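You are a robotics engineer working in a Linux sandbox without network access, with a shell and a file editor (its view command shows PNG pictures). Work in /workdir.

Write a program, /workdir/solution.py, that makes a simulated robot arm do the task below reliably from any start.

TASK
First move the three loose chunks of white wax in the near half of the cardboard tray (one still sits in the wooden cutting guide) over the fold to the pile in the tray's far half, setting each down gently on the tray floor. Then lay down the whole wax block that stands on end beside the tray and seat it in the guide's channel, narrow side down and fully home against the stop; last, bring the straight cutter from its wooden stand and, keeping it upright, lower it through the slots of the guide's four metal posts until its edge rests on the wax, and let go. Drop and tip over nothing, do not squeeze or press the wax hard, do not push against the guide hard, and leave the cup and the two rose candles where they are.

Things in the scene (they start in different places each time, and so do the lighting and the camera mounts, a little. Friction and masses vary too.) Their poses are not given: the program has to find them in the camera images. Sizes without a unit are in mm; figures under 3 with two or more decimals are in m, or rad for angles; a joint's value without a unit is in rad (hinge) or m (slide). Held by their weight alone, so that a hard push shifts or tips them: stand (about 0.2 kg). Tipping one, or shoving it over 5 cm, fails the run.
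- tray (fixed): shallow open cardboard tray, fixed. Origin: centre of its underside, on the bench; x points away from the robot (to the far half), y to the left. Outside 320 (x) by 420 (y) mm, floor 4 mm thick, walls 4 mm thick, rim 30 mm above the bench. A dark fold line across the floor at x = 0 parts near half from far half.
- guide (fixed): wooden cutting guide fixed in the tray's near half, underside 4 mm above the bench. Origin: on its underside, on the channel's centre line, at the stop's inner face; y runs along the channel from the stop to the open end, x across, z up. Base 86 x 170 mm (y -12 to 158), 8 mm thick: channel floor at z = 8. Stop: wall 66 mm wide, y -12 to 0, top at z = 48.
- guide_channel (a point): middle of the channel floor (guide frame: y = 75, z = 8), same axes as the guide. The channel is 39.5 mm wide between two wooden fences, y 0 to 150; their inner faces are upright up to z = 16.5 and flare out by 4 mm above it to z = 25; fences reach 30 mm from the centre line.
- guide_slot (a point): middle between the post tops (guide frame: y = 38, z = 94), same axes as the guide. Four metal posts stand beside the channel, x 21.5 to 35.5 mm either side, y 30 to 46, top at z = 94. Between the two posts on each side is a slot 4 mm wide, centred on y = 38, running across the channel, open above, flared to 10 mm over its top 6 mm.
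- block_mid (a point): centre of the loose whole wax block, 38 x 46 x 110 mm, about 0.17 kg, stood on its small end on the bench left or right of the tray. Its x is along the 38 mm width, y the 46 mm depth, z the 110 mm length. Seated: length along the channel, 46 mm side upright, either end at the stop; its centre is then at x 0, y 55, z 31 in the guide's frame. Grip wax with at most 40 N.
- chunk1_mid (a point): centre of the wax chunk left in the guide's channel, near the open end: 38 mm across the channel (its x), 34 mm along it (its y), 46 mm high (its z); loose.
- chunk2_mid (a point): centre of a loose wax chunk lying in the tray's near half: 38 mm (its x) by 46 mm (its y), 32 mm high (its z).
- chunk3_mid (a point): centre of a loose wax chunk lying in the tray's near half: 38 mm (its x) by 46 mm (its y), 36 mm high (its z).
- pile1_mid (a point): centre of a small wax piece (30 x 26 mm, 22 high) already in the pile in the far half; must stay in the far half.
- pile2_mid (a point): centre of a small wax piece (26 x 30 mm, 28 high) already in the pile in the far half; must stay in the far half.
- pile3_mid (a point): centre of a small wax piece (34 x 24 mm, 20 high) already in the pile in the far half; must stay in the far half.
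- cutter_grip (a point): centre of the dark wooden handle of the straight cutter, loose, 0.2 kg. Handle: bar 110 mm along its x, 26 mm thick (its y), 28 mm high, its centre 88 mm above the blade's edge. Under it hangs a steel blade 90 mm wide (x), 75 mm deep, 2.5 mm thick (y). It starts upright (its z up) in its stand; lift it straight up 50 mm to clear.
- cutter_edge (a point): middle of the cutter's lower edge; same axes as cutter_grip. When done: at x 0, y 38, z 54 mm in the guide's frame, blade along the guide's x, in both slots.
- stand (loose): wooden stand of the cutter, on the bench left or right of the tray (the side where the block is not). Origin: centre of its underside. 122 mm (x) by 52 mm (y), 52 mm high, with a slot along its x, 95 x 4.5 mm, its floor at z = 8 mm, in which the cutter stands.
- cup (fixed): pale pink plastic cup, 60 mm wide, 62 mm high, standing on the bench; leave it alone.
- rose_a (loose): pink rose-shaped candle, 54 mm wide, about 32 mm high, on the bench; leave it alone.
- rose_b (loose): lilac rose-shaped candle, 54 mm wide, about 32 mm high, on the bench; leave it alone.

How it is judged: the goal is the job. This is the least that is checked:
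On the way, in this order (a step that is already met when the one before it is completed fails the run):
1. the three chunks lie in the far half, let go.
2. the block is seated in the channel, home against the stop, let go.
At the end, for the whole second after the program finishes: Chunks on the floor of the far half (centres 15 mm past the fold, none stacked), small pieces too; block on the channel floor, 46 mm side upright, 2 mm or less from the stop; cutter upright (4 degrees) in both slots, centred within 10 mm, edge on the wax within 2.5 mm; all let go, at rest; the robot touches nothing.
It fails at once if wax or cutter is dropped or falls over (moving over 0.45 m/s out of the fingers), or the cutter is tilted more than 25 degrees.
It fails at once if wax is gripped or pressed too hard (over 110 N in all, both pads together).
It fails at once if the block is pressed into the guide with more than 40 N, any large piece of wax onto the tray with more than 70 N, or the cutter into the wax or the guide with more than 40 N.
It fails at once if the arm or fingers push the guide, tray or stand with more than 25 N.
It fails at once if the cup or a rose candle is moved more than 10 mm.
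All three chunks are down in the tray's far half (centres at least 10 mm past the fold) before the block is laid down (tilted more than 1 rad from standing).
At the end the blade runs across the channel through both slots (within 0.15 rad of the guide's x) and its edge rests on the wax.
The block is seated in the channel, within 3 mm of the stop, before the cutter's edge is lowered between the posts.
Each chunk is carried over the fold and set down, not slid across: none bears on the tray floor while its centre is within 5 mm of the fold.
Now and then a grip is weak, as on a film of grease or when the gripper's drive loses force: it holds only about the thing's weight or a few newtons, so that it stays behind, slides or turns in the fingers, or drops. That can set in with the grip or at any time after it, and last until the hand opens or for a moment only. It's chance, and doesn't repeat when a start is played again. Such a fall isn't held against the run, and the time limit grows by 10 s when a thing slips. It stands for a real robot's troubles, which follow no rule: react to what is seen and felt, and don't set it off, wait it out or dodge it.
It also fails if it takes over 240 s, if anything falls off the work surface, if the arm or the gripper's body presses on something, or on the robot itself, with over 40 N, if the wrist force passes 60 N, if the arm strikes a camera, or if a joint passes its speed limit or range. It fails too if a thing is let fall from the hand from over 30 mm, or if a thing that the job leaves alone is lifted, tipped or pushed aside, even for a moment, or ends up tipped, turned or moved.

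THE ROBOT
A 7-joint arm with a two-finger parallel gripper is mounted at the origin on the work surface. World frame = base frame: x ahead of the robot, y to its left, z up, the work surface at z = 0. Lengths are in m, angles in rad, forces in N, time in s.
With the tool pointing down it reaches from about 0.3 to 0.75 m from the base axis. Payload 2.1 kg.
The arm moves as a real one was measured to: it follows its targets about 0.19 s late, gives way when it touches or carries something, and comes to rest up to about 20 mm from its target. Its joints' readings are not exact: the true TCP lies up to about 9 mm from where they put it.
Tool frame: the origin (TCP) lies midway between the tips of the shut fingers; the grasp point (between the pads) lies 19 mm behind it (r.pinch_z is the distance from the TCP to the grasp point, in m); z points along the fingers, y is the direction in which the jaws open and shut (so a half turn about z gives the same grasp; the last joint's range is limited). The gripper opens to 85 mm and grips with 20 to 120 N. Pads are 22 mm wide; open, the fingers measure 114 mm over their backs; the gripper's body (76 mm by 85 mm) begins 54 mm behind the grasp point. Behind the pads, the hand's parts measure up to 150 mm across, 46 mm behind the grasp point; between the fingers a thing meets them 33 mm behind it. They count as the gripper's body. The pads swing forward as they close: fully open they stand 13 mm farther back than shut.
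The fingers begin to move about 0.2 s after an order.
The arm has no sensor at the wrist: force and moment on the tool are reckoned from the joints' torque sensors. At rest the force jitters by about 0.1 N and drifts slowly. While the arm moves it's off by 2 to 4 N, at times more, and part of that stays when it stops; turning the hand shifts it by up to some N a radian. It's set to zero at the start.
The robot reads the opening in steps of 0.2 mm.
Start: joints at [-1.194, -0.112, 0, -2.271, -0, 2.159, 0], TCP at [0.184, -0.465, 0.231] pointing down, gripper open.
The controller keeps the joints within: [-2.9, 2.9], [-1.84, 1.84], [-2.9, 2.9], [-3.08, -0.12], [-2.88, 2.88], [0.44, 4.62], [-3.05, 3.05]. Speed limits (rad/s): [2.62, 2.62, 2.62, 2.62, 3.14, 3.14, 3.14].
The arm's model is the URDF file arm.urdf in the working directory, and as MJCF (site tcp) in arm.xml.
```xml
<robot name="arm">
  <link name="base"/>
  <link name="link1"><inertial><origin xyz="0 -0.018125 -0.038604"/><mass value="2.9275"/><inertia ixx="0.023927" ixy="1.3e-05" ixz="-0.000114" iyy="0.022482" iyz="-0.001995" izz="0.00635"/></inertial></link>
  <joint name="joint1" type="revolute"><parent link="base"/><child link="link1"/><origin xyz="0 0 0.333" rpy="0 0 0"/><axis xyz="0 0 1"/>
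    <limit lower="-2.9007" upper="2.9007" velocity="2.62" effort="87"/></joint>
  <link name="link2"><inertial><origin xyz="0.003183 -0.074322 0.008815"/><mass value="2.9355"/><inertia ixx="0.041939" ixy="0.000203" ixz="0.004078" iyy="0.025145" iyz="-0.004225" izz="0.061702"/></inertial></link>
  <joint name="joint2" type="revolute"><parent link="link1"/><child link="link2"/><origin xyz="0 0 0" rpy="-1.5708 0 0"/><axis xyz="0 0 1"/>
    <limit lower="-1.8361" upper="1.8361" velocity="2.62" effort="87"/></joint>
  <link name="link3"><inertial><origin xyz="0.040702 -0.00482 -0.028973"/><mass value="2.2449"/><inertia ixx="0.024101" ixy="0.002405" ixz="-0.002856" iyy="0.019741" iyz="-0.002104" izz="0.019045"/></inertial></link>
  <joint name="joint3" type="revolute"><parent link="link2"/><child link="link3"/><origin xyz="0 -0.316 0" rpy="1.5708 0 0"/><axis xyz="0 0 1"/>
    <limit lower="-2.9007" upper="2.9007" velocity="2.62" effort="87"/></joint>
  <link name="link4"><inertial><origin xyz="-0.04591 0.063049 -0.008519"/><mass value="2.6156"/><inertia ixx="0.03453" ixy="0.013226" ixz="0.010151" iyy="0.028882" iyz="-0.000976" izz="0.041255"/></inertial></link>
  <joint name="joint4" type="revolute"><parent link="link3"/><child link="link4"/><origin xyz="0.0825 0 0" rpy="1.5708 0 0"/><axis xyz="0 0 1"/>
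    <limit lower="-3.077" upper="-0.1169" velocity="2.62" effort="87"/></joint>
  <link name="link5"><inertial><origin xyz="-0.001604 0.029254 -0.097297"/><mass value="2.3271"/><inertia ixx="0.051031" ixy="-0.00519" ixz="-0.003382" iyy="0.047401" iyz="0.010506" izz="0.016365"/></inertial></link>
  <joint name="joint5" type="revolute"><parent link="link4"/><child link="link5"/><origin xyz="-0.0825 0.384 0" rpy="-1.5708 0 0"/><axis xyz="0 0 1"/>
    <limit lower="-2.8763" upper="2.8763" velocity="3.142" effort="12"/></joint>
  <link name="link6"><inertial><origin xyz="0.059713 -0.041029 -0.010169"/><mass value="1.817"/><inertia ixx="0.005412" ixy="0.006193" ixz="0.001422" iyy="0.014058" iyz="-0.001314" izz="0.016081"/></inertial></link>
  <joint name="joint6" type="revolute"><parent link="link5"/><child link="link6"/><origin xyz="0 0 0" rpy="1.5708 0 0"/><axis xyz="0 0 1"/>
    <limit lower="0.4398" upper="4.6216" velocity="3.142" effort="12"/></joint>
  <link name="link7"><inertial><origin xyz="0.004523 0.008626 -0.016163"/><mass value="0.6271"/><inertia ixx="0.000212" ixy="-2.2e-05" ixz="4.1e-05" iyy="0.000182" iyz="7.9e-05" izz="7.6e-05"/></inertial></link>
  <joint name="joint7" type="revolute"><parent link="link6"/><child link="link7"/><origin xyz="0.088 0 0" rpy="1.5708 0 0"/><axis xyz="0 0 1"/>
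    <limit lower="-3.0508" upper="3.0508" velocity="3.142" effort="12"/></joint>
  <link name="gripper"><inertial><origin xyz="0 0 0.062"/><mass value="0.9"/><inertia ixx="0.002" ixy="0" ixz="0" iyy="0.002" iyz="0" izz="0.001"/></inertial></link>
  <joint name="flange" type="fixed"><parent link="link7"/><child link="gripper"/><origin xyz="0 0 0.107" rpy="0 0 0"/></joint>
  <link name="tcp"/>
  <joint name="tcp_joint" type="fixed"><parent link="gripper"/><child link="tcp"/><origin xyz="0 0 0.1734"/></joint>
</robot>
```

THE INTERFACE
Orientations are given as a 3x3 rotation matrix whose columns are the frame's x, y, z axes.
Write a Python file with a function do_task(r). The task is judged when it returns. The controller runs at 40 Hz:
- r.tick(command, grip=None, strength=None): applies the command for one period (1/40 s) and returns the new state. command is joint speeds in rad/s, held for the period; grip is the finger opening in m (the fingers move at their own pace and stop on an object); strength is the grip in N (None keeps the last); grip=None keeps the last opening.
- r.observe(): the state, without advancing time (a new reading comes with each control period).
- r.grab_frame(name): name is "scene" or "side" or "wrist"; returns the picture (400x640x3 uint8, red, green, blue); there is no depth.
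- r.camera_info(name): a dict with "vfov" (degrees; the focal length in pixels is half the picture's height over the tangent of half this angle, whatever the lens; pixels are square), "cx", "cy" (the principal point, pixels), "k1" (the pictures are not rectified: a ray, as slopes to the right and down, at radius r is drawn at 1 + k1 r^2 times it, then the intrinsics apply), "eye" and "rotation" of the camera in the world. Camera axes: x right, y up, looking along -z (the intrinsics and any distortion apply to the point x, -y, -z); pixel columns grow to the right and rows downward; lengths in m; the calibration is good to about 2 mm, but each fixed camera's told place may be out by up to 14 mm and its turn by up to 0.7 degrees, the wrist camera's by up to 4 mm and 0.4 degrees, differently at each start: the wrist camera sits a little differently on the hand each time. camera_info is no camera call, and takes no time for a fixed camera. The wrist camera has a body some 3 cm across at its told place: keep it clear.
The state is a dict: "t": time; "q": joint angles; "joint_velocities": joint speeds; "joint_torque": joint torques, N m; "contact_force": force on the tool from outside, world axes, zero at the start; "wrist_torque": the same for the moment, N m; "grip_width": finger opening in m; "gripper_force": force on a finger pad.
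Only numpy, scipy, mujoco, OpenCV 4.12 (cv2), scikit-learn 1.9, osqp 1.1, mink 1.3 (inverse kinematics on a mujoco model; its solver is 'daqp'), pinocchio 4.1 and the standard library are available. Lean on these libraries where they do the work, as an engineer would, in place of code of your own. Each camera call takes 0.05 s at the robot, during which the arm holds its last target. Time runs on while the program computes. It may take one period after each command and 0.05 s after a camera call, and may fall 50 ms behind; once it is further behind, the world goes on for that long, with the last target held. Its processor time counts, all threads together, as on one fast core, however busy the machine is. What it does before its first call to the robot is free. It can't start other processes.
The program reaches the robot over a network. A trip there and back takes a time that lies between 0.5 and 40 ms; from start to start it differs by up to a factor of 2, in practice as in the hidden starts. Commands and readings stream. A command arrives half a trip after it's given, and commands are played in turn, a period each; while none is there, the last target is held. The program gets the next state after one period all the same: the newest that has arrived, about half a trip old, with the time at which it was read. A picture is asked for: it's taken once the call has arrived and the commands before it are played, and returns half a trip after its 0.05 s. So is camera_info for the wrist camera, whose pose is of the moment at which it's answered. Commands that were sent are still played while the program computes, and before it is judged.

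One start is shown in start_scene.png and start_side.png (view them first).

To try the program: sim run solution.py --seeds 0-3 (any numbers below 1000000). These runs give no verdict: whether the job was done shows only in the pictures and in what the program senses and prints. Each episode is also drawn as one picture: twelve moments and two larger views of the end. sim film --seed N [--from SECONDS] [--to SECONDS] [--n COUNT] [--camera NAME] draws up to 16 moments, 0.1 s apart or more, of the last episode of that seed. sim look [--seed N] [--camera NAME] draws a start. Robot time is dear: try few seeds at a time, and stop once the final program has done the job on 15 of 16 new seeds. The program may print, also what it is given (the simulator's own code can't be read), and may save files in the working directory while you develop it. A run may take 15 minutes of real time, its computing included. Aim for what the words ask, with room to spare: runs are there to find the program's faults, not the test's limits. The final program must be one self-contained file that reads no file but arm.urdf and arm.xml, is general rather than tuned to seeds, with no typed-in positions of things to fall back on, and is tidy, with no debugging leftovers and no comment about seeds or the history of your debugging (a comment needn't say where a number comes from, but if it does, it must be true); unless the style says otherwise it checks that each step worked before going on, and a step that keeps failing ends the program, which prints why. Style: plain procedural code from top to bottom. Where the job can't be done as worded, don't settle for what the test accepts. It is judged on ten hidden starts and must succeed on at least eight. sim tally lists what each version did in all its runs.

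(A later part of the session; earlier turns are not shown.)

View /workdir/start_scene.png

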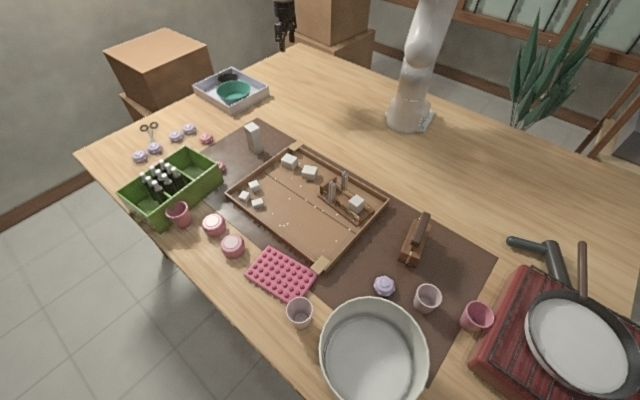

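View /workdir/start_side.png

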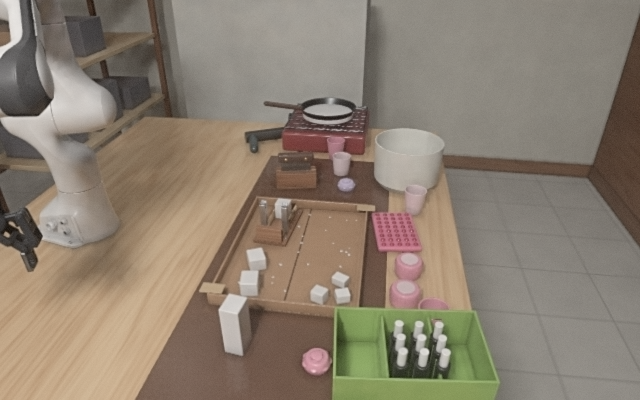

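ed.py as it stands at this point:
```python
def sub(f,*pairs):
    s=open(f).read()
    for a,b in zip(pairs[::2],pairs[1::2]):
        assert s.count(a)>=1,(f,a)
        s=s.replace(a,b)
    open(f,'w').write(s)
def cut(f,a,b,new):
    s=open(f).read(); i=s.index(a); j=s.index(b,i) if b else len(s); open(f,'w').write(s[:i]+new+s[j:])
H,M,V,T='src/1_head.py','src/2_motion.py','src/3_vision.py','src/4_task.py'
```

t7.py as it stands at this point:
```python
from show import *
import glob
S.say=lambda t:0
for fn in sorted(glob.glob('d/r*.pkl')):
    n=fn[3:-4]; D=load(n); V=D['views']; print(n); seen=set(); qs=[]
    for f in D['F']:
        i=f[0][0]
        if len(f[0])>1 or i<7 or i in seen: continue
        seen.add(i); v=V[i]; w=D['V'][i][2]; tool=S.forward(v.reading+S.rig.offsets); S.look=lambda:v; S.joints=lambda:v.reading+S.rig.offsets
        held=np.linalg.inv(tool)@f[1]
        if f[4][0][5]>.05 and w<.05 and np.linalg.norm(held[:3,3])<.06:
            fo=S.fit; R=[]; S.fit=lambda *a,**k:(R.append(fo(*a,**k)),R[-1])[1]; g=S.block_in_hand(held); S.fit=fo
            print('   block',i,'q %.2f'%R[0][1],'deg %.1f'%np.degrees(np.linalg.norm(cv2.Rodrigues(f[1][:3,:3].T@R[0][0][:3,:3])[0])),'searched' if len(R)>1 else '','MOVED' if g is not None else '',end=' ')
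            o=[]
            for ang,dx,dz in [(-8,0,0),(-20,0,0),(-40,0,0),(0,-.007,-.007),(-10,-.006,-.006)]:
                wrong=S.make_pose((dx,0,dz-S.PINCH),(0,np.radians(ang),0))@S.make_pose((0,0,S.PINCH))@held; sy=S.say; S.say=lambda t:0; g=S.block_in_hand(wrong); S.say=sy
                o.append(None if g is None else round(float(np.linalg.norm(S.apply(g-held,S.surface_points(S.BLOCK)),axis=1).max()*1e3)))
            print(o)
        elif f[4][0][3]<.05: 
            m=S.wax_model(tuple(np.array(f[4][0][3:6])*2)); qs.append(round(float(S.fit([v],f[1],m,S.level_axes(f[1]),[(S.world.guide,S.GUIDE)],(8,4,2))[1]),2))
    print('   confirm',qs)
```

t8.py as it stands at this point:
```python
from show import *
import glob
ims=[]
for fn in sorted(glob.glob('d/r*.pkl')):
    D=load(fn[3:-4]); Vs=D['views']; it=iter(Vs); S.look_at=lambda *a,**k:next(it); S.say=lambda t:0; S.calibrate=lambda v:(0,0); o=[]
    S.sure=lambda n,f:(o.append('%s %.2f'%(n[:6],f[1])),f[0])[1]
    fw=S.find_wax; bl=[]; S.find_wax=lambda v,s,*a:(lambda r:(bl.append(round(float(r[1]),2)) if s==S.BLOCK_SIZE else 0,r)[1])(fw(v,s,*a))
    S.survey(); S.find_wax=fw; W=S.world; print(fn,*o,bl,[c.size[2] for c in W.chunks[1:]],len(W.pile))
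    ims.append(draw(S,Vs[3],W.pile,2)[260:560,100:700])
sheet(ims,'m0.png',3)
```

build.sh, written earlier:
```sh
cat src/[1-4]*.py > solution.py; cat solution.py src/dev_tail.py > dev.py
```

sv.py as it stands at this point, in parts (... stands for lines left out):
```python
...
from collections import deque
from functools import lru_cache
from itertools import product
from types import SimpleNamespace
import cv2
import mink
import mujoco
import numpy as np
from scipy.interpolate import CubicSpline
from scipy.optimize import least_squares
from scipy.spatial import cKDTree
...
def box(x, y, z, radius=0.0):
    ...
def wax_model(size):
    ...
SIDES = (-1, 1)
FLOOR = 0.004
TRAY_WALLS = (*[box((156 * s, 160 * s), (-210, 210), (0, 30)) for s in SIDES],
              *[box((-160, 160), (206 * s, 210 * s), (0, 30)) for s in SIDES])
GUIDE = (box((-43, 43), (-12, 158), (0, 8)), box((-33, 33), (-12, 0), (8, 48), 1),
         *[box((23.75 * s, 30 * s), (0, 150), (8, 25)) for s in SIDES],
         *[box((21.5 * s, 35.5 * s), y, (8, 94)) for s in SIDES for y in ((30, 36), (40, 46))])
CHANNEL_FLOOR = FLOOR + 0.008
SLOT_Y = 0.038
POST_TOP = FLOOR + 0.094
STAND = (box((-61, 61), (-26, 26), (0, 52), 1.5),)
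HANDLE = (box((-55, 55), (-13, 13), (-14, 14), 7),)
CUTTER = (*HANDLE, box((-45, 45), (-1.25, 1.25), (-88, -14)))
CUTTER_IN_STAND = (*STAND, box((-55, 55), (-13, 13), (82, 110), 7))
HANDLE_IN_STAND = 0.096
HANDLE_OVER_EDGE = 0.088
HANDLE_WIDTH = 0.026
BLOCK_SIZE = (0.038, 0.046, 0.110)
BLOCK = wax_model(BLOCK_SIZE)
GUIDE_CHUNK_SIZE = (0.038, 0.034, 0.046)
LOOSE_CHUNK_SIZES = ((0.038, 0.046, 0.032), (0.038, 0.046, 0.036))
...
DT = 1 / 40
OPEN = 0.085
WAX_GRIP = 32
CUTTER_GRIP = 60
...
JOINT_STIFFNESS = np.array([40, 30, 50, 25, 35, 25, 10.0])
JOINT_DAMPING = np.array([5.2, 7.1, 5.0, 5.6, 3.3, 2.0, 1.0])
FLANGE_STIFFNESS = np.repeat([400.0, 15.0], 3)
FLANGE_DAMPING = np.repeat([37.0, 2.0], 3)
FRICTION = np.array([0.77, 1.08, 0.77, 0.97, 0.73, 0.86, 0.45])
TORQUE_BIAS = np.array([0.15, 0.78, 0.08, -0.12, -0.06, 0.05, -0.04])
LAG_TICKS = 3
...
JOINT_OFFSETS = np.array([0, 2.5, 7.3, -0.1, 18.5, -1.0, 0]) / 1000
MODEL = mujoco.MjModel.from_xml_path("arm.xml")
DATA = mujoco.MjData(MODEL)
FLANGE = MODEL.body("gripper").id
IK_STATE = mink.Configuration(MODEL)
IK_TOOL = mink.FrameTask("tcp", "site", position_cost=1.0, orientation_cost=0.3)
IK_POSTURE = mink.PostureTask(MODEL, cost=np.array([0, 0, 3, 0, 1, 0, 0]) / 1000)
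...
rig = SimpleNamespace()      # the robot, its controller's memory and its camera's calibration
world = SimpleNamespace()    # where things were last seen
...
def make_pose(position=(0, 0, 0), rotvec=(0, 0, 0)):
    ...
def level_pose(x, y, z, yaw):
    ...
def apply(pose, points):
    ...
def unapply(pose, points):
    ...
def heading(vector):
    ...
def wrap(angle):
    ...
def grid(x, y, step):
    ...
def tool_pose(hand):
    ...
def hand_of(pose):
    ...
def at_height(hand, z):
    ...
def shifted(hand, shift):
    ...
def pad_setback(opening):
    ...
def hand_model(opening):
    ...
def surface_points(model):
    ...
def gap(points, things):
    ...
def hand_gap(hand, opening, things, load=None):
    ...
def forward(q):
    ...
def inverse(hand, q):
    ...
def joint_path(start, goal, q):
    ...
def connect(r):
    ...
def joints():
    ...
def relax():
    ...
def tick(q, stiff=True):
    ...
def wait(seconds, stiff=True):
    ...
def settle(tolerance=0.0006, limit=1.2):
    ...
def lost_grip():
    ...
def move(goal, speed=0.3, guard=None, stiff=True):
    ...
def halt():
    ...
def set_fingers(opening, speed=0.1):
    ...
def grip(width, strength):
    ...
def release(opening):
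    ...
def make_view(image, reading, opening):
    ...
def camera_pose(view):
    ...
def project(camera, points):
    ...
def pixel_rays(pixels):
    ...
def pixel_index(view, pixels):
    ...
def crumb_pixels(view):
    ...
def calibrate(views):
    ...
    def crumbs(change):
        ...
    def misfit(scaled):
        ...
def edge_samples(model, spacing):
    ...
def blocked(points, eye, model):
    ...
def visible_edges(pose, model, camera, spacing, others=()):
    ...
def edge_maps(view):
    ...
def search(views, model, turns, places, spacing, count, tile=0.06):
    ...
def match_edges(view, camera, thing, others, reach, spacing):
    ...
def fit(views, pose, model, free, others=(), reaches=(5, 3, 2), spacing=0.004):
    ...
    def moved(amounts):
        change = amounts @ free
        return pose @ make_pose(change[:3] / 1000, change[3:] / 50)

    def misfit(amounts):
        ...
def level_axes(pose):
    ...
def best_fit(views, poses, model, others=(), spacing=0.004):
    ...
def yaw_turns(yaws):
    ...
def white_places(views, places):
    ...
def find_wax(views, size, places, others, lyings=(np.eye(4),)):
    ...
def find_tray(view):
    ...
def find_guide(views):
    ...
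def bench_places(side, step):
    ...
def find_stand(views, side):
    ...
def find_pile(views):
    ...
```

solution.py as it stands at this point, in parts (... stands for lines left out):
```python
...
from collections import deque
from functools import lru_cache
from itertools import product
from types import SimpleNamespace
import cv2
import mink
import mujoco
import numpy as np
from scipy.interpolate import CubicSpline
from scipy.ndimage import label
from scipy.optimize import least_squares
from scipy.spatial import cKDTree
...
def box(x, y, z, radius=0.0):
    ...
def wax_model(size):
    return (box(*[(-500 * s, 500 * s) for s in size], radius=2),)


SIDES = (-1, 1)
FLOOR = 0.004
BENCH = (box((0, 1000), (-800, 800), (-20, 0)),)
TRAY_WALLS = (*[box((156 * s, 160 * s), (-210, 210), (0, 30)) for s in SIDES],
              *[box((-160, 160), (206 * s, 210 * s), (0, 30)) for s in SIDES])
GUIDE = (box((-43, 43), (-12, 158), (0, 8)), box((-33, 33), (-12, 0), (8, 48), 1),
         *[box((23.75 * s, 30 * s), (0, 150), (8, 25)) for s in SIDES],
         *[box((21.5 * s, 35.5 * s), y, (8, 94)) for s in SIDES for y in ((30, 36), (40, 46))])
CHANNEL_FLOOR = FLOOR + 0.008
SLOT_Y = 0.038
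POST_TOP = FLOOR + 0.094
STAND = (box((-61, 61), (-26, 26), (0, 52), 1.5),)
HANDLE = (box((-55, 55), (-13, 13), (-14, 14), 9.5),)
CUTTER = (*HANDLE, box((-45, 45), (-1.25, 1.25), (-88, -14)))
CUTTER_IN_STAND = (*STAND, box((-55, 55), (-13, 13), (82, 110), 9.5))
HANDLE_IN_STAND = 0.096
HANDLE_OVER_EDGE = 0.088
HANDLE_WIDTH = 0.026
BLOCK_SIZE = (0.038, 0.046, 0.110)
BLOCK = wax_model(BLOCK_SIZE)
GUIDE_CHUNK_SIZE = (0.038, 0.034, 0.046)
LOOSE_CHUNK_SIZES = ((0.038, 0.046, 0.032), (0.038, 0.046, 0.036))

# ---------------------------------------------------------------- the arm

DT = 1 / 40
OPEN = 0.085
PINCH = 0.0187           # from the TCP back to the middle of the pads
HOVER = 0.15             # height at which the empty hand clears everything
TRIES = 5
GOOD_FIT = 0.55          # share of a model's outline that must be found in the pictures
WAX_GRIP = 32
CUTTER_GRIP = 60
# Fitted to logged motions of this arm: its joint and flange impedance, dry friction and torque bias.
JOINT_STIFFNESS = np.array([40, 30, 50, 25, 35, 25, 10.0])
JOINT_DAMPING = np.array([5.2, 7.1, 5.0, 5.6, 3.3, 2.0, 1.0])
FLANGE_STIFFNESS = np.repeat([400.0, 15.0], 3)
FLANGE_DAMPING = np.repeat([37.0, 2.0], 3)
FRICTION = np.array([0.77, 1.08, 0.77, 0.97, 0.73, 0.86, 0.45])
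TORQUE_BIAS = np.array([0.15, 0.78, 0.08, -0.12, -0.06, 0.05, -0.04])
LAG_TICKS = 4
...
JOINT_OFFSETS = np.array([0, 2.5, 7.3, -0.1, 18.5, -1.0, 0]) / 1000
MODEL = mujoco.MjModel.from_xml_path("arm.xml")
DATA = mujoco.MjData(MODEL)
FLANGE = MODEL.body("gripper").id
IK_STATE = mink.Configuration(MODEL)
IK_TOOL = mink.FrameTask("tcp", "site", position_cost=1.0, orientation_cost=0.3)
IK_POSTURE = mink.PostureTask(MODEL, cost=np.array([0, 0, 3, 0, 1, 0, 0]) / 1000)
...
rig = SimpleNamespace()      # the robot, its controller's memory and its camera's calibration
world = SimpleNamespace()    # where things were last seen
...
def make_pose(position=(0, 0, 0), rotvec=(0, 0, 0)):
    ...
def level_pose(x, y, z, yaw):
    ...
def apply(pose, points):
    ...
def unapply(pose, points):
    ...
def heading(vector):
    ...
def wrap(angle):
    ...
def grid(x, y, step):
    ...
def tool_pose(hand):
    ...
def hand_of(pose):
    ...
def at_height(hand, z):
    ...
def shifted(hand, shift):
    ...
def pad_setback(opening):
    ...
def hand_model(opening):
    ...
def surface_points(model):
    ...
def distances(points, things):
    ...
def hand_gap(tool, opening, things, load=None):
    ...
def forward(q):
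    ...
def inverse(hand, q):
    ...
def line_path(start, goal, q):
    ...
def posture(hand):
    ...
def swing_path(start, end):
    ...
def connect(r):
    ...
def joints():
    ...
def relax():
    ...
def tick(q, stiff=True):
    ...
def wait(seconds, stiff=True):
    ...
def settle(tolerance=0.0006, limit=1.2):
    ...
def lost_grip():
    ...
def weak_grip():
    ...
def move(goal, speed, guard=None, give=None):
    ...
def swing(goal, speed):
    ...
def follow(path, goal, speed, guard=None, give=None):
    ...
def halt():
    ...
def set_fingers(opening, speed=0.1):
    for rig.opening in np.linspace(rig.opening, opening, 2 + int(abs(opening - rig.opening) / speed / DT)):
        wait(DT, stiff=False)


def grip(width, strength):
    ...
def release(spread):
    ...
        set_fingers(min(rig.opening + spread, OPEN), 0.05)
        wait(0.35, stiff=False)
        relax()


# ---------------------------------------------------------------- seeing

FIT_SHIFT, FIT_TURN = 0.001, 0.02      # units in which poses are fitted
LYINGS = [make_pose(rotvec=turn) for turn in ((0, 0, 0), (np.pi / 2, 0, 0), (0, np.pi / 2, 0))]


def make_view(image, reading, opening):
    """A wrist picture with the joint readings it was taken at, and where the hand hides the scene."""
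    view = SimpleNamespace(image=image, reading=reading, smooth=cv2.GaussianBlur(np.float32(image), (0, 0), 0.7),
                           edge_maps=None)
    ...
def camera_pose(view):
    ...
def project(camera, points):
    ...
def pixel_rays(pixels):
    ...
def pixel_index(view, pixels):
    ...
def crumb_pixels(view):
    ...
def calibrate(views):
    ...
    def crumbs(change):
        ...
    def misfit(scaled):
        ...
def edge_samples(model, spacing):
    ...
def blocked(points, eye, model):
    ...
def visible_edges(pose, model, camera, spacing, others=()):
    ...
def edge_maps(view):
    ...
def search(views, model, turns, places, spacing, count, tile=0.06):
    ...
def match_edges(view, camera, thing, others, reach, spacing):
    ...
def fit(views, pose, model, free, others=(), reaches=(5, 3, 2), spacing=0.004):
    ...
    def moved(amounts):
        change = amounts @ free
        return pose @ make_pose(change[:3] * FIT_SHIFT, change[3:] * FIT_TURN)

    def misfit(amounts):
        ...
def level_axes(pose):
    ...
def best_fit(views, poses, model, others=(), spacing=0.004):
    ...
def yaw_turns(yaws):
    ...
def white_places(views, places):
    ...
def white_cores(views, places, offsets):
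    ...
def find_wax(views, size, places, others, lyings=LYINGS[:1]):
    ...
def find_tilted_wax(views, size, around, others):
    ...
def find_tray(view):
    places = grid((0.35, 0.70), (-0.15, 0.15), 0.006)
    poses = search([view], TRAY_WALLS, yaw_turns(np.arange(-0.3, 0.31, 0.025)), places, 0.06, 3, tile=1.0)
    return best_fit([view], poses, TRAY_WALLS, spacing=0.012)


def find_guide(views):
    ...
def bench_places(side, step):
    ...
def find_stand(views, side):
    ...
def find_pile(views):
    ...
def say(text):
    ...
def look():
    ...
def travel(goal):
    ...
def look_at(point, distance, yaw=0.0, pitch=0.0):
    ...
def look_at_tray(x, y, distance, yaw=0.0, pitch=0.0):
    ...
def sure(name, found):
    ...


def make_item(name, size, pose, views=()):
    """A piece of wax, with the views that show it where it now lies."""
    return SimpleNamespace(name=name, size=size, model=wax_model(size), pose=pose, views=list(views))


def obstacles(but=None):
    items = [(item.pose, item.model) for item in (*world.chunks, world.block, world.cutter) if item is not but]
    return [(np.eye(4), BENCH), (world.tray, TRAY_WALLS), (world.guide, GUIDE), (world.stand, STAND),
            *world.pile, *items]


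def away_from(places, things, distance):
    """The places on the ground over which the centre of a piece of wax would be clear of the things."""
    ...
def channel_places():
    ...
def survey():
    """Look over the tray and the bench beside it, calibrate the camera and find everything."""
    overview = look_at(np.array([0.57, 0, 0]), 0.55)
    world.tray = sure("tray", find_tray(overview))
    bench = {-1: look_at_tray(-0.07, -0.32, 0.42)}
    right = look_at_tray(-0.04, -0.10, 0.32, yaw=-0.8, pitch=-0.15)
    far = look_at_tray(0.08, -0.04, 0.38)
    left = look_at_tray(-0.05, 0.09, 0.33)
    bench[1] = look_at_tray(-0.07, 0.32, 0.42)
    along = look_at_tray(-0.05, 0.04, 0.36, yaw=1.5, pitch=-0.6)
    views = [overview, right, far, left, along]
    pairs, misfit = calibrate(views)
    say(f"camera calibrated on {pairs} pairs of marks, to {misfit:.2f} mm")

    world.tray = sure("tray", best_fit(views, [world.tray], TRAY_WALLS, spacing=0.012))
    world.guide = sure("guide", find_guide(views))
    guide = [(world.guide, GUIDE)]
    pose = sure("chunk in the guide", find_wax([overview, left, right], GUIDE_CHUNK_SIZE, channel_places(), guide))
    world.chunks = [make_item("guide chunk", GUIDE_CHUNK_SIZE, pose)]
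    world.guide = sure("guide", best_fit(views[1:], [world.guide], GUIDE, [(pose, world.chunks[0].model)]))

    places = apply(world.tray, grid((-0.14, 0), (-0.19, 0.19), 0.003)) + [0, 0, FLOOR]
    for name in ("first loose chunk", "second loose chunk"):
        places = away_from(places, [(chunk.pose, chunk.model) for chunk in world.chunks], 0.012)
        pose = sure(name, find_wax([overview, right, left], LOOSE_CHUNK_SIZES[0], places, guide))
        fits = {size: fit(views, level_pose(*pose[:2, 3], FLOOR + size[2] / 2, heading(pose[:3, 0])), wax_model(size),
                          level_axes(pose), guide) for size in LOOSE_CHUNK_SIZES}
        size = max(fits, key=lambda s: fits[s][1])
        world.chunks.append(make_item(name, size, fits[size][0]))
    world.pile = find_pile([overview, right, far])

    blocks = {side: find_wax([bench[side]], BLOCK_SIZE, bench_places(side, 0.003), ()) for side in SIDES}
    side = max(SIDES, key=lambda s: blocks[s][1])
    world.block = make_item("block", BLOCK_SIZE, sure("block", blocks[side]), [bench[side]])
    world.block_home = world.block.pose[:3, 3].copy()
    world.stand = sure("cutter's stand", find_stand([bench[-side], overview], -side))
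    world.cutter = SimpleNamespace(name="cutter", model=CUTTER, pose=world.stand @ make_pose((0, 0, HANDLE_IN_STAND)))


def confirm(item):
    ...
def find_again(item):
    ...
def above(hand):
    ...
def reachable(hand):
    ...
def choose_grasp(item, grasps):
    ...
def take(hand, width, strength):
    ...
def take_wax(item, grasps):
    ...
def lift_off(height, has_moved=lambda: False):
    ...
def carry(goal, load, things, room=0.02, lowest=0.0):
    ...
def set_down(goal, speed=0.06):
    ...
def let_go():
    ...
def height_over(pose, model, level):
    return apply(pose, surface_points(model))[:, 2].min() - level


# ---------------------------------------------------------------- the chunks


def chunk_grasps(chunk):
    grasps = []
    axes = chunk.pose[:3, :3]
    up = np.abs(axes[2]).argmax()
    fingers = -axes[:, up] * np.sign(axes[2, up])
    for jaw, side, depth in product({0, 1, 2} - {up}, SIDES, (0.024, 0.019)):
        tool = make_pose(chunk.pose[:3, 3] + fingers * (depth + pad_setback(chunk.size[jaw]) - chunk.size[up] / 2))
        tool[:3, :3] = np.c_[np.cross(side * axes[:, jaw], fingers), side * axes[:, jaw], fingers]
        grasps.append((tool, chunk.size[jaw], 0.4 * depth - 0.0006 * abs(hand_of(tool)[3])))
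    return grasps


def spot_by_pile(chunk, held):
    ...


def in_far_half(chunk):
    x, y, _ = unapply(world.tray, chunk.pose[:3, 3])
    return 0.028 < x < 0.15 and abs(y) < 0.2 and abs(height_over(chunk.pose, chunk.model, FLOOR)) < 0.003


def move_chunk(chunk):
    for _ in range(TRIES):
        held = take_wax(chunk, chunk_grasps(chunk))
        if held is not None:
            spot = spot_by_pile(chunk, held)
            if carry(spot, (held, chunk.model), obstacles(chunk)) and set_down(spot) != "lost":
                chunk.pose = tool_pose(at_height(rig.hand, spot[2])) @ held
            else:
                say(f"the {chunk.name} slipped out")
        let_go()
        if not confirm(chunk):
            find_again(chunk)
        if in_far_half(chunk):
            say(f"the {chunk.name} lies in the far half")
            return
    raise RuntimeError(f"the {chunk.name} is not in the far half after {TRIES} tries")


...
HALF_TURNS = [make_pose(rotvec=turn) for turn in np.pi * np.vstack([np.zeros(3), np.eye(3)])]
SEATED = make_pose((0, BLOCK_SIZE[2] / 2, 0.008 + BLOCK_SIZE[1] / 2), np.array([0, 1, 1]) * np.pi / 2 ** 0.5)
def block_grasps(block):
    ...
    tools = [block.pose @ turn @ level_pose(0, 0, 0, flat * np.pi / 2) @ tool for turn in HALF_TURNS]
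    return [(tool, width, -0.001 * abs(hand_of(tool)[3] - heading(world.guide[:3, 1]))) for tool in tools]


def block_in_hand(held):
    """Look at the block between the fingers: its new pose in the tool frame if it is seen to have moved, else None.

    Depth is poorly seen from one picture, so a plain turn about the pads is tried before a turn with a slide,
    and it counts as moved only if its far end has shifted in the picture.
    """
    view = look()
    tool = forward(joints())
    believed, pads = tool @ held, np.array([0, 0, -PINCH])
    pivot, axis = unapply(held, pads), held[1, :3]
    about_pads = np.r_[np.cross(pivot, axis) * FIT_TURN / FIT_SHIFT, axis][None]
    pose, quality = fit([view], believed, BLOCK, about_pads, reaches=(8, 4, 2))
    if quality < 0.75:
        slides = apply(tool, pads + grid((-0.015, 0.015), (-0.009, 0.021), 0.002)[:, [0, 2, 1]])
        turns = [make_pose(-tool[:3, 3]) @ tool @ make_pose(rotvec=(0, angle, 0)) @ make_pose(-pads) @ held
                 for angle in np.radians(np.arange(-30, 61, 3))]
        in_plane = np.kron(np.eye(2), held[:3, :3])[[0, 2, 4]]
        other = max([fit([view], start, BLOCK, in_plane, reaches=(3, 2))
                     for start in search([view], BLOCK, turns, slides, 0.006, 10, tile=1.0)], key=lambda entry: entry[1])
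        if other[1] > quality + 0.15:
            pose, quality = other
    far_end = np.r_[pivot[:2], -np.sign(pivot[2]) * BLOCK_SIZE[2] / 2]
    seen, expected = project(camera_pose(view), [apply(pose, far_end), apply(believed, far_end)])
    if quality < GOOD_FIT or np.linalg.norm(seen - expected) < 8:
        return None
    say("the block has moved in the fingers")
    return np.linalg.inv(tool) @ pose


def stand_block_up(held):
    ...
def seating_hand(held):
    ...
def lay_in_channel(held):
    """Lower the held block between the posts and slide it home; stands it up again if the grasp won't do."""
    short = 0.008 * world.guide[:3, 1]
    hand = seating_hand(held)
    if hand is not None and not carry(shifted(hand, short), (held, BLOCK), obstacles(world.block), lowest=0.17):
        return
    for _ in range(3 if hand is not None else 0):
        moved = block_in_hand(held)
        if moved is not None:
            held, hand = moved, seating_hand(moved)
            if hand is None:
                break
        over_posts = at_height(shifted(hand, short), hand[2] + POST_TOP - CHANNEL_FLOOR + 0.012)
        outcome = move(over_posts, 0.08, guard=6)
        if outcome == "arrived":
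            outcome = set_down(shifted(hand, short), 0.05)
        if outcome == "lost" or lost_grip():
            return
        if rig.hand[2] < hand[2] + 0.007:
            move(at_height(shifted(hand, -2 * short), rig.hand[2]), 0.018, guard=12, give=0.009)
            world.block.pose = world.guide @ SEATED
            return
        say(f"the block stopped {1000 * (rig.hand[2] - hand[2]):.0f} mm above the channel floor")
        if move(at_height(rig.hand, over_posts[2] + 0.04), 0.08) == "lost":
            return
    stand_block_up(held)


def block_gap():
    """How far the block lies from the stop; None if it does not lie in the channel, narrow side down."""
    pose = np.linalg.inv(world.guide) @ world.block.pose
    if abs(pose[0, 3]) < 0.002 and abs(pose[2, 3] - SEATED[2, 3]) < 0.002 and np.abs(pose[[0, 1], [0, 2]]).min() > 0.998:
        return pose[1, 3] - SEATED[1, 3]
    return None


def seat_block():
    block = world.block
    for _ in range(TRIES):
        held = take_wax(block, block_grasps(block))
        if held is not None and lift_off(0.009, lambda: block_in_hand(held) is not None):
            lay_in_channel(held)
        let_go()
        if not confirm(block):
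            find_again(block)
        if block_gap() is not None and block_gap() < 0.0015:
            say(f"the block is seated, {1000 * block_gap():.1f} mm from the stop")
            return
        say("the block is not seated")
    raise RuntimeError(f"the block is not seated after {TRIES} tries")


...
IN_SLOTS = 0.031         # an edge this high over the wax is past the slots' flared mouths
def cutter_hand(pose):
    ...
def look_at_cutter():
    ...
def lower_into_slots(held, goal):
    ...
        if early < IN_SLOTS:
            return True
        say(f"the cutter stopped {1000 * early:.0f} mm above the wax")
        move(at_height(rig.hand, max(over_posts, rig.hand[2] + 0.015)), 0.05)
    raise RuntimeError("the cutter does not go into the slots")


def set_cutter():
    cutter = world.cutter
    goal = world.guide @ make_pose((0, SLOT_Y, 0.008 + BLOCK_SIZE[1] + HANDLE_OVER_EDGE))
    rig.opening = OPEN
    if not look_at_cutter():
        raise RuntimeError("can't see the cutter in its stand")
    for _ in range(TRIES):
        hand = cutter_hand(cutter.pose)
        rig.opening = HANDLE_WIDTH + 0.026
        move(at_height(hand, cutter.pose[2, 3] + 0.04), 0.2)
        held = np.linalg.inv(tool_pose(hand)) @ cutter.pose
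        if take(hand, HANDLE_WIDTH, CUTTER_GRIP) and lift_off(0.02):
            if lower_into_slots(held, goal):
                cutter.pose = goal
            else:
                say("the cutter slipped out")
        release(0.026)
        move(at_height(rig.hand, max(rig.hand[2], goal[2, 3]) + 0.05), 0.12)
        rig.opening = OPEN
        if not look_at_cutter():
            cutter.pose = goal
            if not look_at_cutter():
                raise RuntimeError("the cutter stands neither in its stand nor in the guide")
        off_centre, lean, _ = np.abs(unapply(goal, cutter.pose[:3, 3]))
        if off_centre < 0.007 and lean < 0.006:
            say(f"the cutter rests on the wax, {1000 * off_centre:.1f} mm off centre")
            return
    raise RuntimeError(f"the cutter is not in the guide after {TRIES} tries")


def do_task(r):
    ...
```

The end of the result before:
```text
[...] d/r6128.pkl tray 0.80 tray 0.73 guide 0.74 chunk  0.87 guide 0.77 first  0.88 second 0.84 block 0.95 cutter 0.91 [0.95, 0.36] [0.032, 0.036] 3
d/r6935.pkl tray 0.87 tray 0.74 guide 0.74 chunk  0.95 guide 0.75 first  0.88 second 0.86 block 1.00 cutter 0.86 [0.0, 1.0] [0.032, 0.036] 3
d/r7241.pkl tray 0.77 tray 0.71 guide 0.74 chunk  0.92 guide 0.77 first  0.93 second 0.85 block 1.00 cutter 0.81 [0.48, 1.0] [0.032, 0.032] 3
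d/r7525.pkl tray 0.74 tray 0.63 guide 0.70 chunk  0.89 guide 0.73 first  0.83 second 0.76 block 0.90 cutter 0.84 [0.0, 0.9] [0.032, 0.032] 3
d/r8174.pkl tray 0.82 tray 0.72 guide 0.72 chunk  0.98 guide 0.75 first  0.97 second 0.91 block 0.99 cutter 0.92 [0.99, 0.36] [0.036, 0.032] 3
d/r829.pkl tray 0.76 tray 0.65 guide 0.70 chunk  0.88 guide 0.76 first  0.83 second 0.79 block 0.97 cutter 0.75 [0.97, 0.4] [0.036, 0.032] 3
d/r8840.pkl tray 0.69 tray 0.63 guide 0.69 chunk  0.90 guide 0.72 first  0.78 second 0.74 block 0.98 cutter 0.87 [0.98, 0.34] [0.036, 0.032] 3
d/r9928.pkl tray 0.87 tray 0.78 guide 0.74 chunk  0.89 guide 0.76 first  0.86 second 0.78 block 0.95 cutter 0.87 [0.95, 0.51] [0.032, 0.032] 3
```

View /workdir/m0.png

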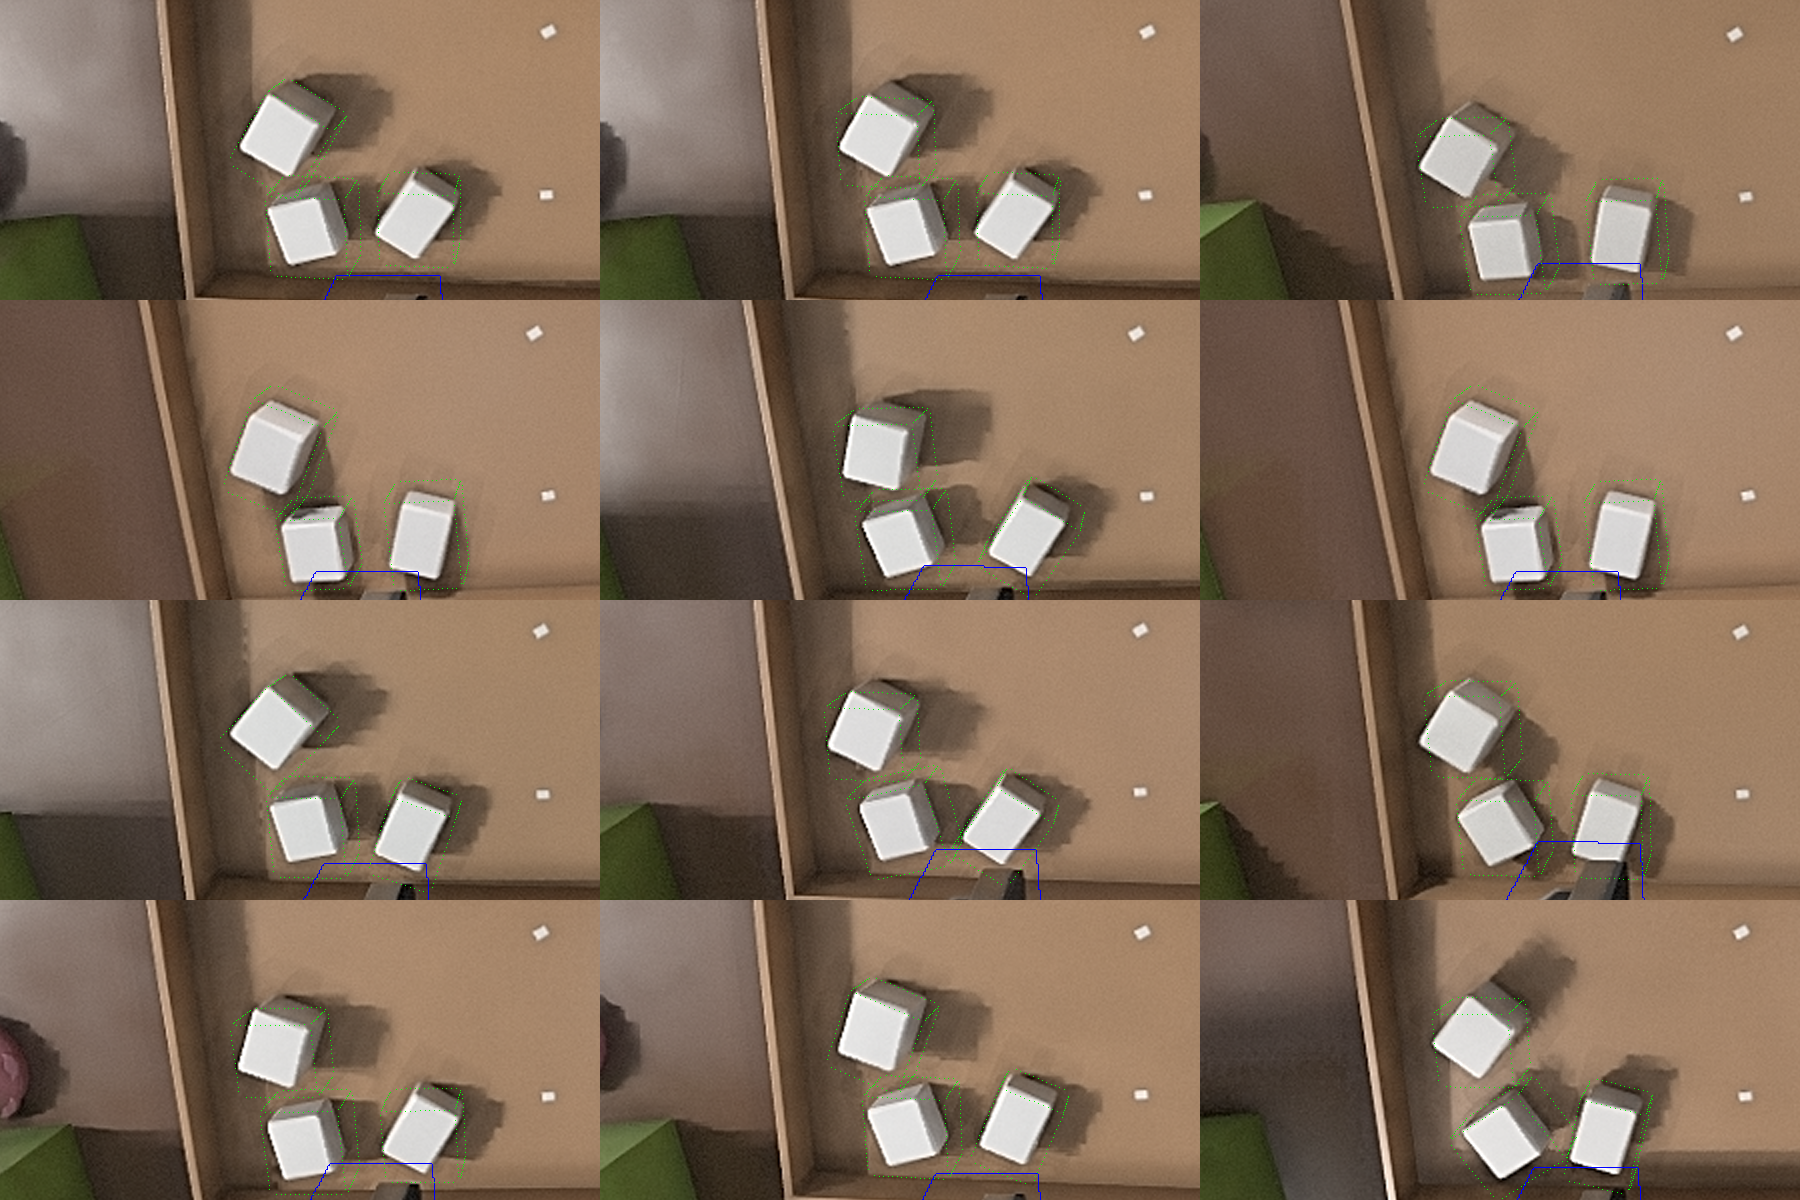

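```bash
cd /workdir; python - <<'E'
from ed import *
sub(T,"""    Depth is poorly seen from one picture, so a plain turn about the pads is tried before a turn with a slide,
    and it counts as moved only if its far end has shifted in the picture.
""","""    Depth is poorly seen in one picture, so it counts as moved only if its far end has shifted across the view.
""","""    pivot, axis = unapply(held, pads), held[1, :3]
    about_pads = np.r_[np.cross(pivot, axis) * FIT_TURN / FIT_SHIFT, axis][None]
    pose, quality = fit([view], believed, BLOCK, about_pads, reaches=(8, 4, 2))
""","""    in_plane = np.kron(np.eye(2), held[:3, :3])[[0, 2, 4]]
    pose, quality = fit([view], believed, BLOCK, in_plane, reaches=(6, 3, 2))
""","""        in_plane = np.kron(np.eye(2), held[:3, :3])[[0, 2, 4]]
        other = max([fit([view], start, BLOCK, in_plane, reaches=(3, 2))
                     for start in search([view], BLOCK, turns, slides, 0.006, 10, tile=1.0)], key=lambda entry: entry[1])
""","""        starts = search([view], BLOCK, turns, slides, 0.006, 10, tile=1.0)
        other = max([fit([view], start, BLOCK, in_plane, reaches=(3, 2)) for start in starts], key=lambda f: f[1])
""","    far_end = np.r_[pivot[:2], -np.sign(pivot[2]) * BLOCK_SIZE[2] / 2]","    far_end = unapply(held, pads)\n    far_end[2] = -np.sign(far_end[2]) * BLOCK_SIZE[2] / 2")
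sub(V,"FIT_SHIFT, FIT_TURN = 0.001, 0.02      # units in which poses are fitted\n","","change[:3] * FIT_SHIFT, change[3:] * FIT_TURN","change[:3] / 1000, change[3:] / 50")
sub(H,"(-210, 210), (0, 30)","(-210, 210), (4, 30)","210 * s), (0, 30)","210 * s), (4, 30)")
E
sh build.sh; OMP_NUM_THREADS=1 python t7.py | grep -v confirm;  OMP_NUM_THREADS=1 python t8.py | cut -c1-60
```

```text
0
   block 14 q 0.91 deg 0.2   [3, None, 3, 3, None]
1691
   block 18 q 1.00 deg 0.0   [3, 1, 1, 1, 1]
   block 19 q 1.00 deg 0.1   [1, 1, 1, 1, 1]
   block 22 q 0.98 deg 0.0   [2, 2, 2, 2, 2]
   block 23 q 0.89 deg 0.1   [3, 3, 3, 3, None]
204
   block 14 q 0.98 deg 0.7   [None, 2, 2, 2, 2]
   block 15 q 0.66 deg 0.4 searched  [2, 2, 45, 2, 2]
2253
   block 18 q 1.00 deg 0.0   [1, 1, 1, 1, 1]
   block 19 q 1.00 deg 0.2   [2, 2, 2, None, 2]
6128
   block 16 q 0.17 deg 4.2 searched MOVED [None, None, 9, None, None]
   block 19 q 0.64 deg 0.8 searched  [3, 33, 3, None, None]
   block 20 q 0.80 deg 0.6   [4, None, 4, None, 25]
6935
   block 14 q 1.00 deg 0.2   [3, 3, 3, 20, 3]
7241
   block 14 q 0.77 deg 0.1   [3, 3, 3, 3, 3]
   block 15 q 0.95 deg 0.4   [4, 4, 4, 4, 7]
7525
   block 14 q 1.00 deg 1.2   [2, 2, 2, 2, 2]
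8174
   block 19 q 0.50 deg 19.3 searched MOVED [34, 34, 34, 34, 35]
   block 24 q 0.50 deg 0.1 searched MOVED [33, 33, 33, 33, 33]
   block 25 q 0.86 deg 0.9   [2, 1, 2, 5, 1]
   block 28 q 0.98 deg 0.1   [None, 2, 2, 2, 2]
   block 29 q 0.81 deg 1.6   [3, 3, 3, None, 3]
829
   block 14 q 1.00 deg 0.8   [8, 3, 3, 9, 3]
8840
   block 14 q 1.00 deg 0.2   [2, 2, 2, 2, 2]
9928
   block 14 q 1.00 deg 0.1   [None, 3, 3, None, None]
   block 15 q 0.95 deg 4.1   [10, 10, 10, 10, 10]
   block 18 q 0.95 deg 0.6   [7, 8, 7, 8, 31]
   block 19 q 1.00 deg 1.8   [8, 8, 8, 8, 8]
d/r0.pkl tray 0.84 tray 0.87 guide 0.71 chunk  0.88 guide 0.
d/r1691.pkl tray 0.84 tray 0.87 guide 0.71 chunk  0.90 guide
d/r204.pkl tray 0.87 tray 0.88 guide 0.73 chunk  0.90 guide 
d/r2253.pkl tray 0.85 tray 0.88 guide 0.74 chunk  0.95 guide
d/r6128.pkl tray 0.86 tray 0.88 guide 0.74 chunk  0.87 guide
d/r6935.pkl tray 0.86 tray 0.86 guide 0.74 chunk  0.95 guide
d/r7241.pkl tray 0.82 tray 0.84 guide 0.75 chunk  0.92 guide
d/r7525.pkl tray 0.86 tray 0.86 guide 0.69 chunk  0.89 guide
d/r8174.pkl tray 0.83 tray 0.85 guide 0.72 chunk  0.98 guide
d/r829.pkl tray 0.88 tray 0.86 guide 0.70 chunk  0.88 guide 
d/r8840.pkl tray 0.91 tray 0.89 guide 0.68 chunk  0.90 guide
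d/r9928.pkl tray 0.85 tray 0.85 guide 0.74 chunk  0.91 guide
```

```bash
cd /workdir; python - <<'E'
from ed import *
sub(T,"in_plane = np.kron(np.eye(2), held[:3, :3])[[0, 2, 4]]","free = np.kron(np.eye(2), held[:3, :3])[[0, 1, 2, 4]]","BLOCK, in_plane,","BLOCK, free,",
"""    return np.linalg.inv(tool) @ pose


def stand""","""    held = np.linalg.inv(tool) @ pose
    held[1, 3] = 0
    return held


def stand""","np.linalg.norm(seen - expected) < 8","abs(seen[1] - expected[1]) < 8")
E
sh build.sh; OMP_NUM_THREADS=1 python t7.py | grep -v confirm
```

```text
0
   block 14 q 0.78 deg 0.2   [4, 4, 3, 3, 3]
1691
   block 18 q 1.00 deg 0.1   [3, 1, 1, 1, 1]
   block 19 q 1.00 deg 0.0   [0, 0, 0, 0, 0]
   block 22 q 0.98 deg 0.1   [2, 2, 2, 2, 2]
   block 23 q 1.00 deg 0.1   [3, 3, 3, 3, 3]
204
   block 14 q 0.98 deg 0.6   [None, 27, 2, None, 2]
   block 15 q 0.93 deg 0.4   [29, 29, 43, None, None]
2253
   block 18 q 1.00 deg 0.0   [1, 1, 1, 1, 1]
   block 19 q 0.90 deg 0.6   [1, 1, 1, None, 1]
6128
   block 16 q 0.66 deg 4.0 searched MOVED [None, 9, 9, None, 9]
   block 19 q 1.00 deg 0.8   [None, 2, 2, None, 1]
   block 20 q 1.00 deg 0.6   [3, 3, 3, 3, 3]
6935
   block 14 q 0.93 deg 1.8   [3, 3, 3, 3, 3]
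7241
   block 14 q 0.92 deg 0.1   [2, 2, 2, None, 2]
   block 15 q 0.89 deg 0.5   [4, 4, 4, 4, 7]
7525
   block 14 q 1.00 deg 0.0   [1, 1, 1, 2, 1]
8174
   block 19 q 0.41 deg 22.4 searched MOVED [34, 34, 32, 32, 34]
   block 24 q 0.40 deg 1.7 searched MOVED [33, 33, 32, 34, 32]
   block 25 q 0.97 deg 1.3   [7, 1, 2, None, 2]
   block 28 q 0.98 deg 0.1   [2, 2, 2, 2, 2]
   block 29 q 0.86 deg 0.4   [6, 6, 4, 7, 25]
829
   block 14 q 1.00 deg 0.8   [3, 3, 3, 5, 3]
8840
   block 14 q 1.00 deg 0.2   [3, 3, 3, 3, 3]
9928
   block 14 q 1.00 deg 0.1   [None, 2, 1, 2, 2]
   block 15 q 0.93 deg 4.2   [9, 9, 9, 9, 9]
   block 18 q 0.93 deg 0.6   [2, 8, 7, 8, 2]
   block 19 q 1.00 deg 1.7   [8, 8, 8, 8, 8]
```

```bash
cd /workdir; python - <<'E'
from ed import *
sub(T,"    if quality < 0.75:\n        slides","    if quality < 0.85:\n        slides",
"""    for _ in range(3 if hand is not None else 0):
        moved = block_in_hand(held)""","""    for _ in range(3):
        moved = block_in_hand(held)""",
"""    if hand is not None and not carry(shifted(hand, short), (held, BLOCK), obstacles(world.block), lowest=0.17):
        return
""","""    if hand is None:
        stand_block_up(held)
        return
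    if not carry(shifted(hand, short), (held, BLOCK), obstacles(world.block), lowest=0.17):
        return
""",
"    overview = look_at(np.array([0.57, 0, 0]), 0.55)","    overview = look_at(np.array([np.mean(REACH), 0, 0]), 0.55)",
"""def obstacles(but=None):
""",'''def obstacles(but=None):
    """Everything the hand must keep clear of, the bench first."""
''',
"""def chunk_grasps(chunk):
""",'''def chunk_grasps(chunk):
    """Grasps from above across either side; deep ones and those that turn the wrist little are best."""
''',
"""def move_chunk(chunk):
""",'''def move_chunk(chunk):
    """Carry a chunk over the fold and set it down, until it is seen to lie in the far half."""
''',
"""def seat_block():
""",'''def seat_block():
    """Lay the block in the channel, until it is seen to lie against the stop."""
''',
"""def set_cutter():
""",'''def set_cutter():
    """Take the cutter from its stand to the wax, until it is seen to stand in the slots."""
''')
sub(V,"places = grid((0.35, 0.70), (-0.15, 0.15), 0.006)","places = grid(REACH, (-0.15, 0.15), 0.006)")
sub(H,"OPEN = 0.085\n","REACH = (0.35, 0.75)\nOPEN = 0.085\n")
sub(M,"""    for rig.opening in np.linspace(rig.opening, opening, 2 + int(abs(opening - rig.opening) / speed / DT)):
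""","""    for step in np.linspace(rig.opening, opening, 2 + int(abs(opening - rig.opening) / speed / DT)):
        rig.opening = step
""")
E
sh build.sh; awk 'length>120{print FILENAME": "FNR": "length}' solution.py; wc -l solution.py
python - <<'E'
import ast,re
s=open('/workdir/solution.py').read(); t=ast.parse(s)
names=[n.name for n in t.body if isinstance(n,ast.FunctionDef)]+[x.id for n in t.body if isinstance(n,ast.Assign) for x in ast.walk(n.targets[0]) if isinstance(x,ast.Name)]+[a.asname or a.name for n in t.body if isinstance(n,(ast.Import,ast.ImportFrom)) for a in n.names]
print('unused',[n for n in names if len(re.findall(r'\b'+n+r'\b',s))<2])
E
OMP_NUM_THREADS=1 python t7.py | grep -c MOVED; sed -n '1,/# -* seeing/p' solution.py | sed -n '1,100p'
```

```text
solution.py: 623: 122
solution.py: 663: 121
solution.py: 1116: 121
1227 solution.py
unused ['do_task']
3
"""Clear three wax chunks, seat the wax block in the guide and set the cutter on it.

Everything is measured with the wrist camera, by fitting box models to the edges in its pictures.
A "pose" is a 4x4 matrix. A "hand" is [x, y, z, yaw, pitch] of the TCP with the jaw axis level: yaw is
the heading of the tool's x axis, pitch leans the fingers from straight down towards that heading.
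A "thing" is a pair (pose, model); a model is a tuple of boxes. Units are m, rad, N and s.
"""
from collections import deque
from functools import lru_cache
from itertools import product
from types import SimpleNamespace

import cv2
import mink
import mujoco
import numpy as np
from scipy.interpolate import CubicSpline
from scipy.ndimage import label
from scipy.optimize import least_squares
from scipy.spatial import cKDTree

# ---------------------------------------------------------------- shapes


def box(x, y, z, radius=0.0):
    """A box from its ranges in mm, as (centre, half sizes, edge radius) in m."""
    low, high = np.sort([x, y, z]).T / 1000
    return (*(low + high) / 2, *(high - low) / 2, radius / 1000)


def wax_model(size):
    return (box(*[(-500 * s, 500 * s) for s in size], radius=2),)


SIDES = (-1, 1)
FLOOR = 0.004
BENCH = (box((0, 1000), (-800, 800), (-20, 0)),)
TRAY_WALLS = (*[box((156 * s, 160 * s), (-210, 210), (4, 30)) for s in SIDES],
              *[box((-160, 160), (206 * s, 210 * s), (4, 30)) for s in SIDES])
GUIDE = (box((-43, 43), (-12, 158), (0, 8)), box((-33, 33), (-12, 0), (8, 48), 1),
         *[box((23.75 * s, 30 * s), (0, 150), (8, 25)) for s in SIDES],
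         *[box((21.5 * s, 35.5 * s), y, (8, 94)) for s in SIDES for y in ((30, 36), (40, 46))])
CHANNEL_FLOOR = FLOOR + 0.008
SLOT_Y = 0.038
POST_TOP = FLOOR + 0.094
STAND = (box((-61, 61), (-26, 26), (0, 52), 1.5),)
HANDLE = (box((-55, 55), (-13, 13), (-14, 14), 9.5),)
CUTTER = (*HANDLE, box((-45, 45), (-1.25, 1.25), (-88, -14)))
CUTTER_IN_STAND = (*STAND, box((-55, 55), (-13, 13), (82, 110), 9.5))
HANDLE_IN_STAND = 0.096
HANDLE_OVER_EDGE = 0.088
HANDLE_WIDTH = 0.026
BLOCK_SIZE = (0.038, 0.046, 0.110)
BLOCK = wax_model(BLOCK_SIZE)
GUIDE_CHUNK_SIZE = (0.038, 0.034, 0.046)
LOOSE_CHUNK_SIZES = ((0.038, 0.046, 0.032), (0.038, 0.046, 0.036))

# ---------------------------------------------------------------- the arm

DT = 1 / 40
REACH = (0.35, 0.75)
OPEN = 0.085
PINCH = 0.0187           # from the TCP back to the middle of the pads
HOVER = 0.15             # height at which the empty hand clears everything
TRIES = 5
GOOD_FIT = 0.55          # share of a model's outline that must be found in the pictures
WAX_GRIP = 32
CUTTER_GRIP = 60
# Fitted to logged motions of this arm: its joint and flange impedance, dry friction and torque bias.
JOINT_STIFFNESS = np.array([40, 30, 50, 25, 35, 25, 10.0])
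JOINT_DAMPING = np.array([5.2, 7.1, 5.0, 5.6, 3.3, 2.0, 1.0])
FLANGE_STIFFNESS = np.repeat([400.0, 15.0], 3)
FLANGE_DAMPING = np.repeat([37.0, 2.0], 3)
FRICTION = np.array([0.77, 1.08, 0.77, 0.97, 0.73, 0.86, 0.45])
TORQUE_BIAS = np.array([0.15, 0.78, 0.08, -0.12, -0.06, 0.05, -0.04])
LAG_TICKS = 4
# True minus read joint angles, from a camera calibration of this arm; refined in every run.
JOINT_OFFSETS = np.array([0, 2.5, 7.3, -0.1, 18.5, -1.0, 0]) / 1000

MODEL = mujoco.MjModel.from_xml_path("arm.xml")
DATA = mujoco.MjData(MODEL)
FLANGE = MODEL.body("gripper").id
IK_STATE = mink.Configuration(MODEL)
IK_TOOL = mink.FrameTask("tcp", "site", position_cost=1.0, orientation_cost=0.3)
IK_POSTURE = mink.PostureTask(MODEL, cost=np.array([0, 0, 3, 0, 1, 0, 0]) / 1000)
IK_POSTURE.set_target(np.zeros(7))

rig = SimpleNamespace()      # the robot, its controller's memory and its camera's calibration
world = SimpleNamespace()    # where things were last seen

# ---------------------------------------------------------------- geometry


def make_pose(position=(0, 0, 0), rotvec=(0, 0, 0)):
    pose = np.eye(4)
    pose[:3, :3] = cv2.Rodrigues(np.array(rotvec, float))[0]
    pose[:3, 3] = position
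    return pose
```

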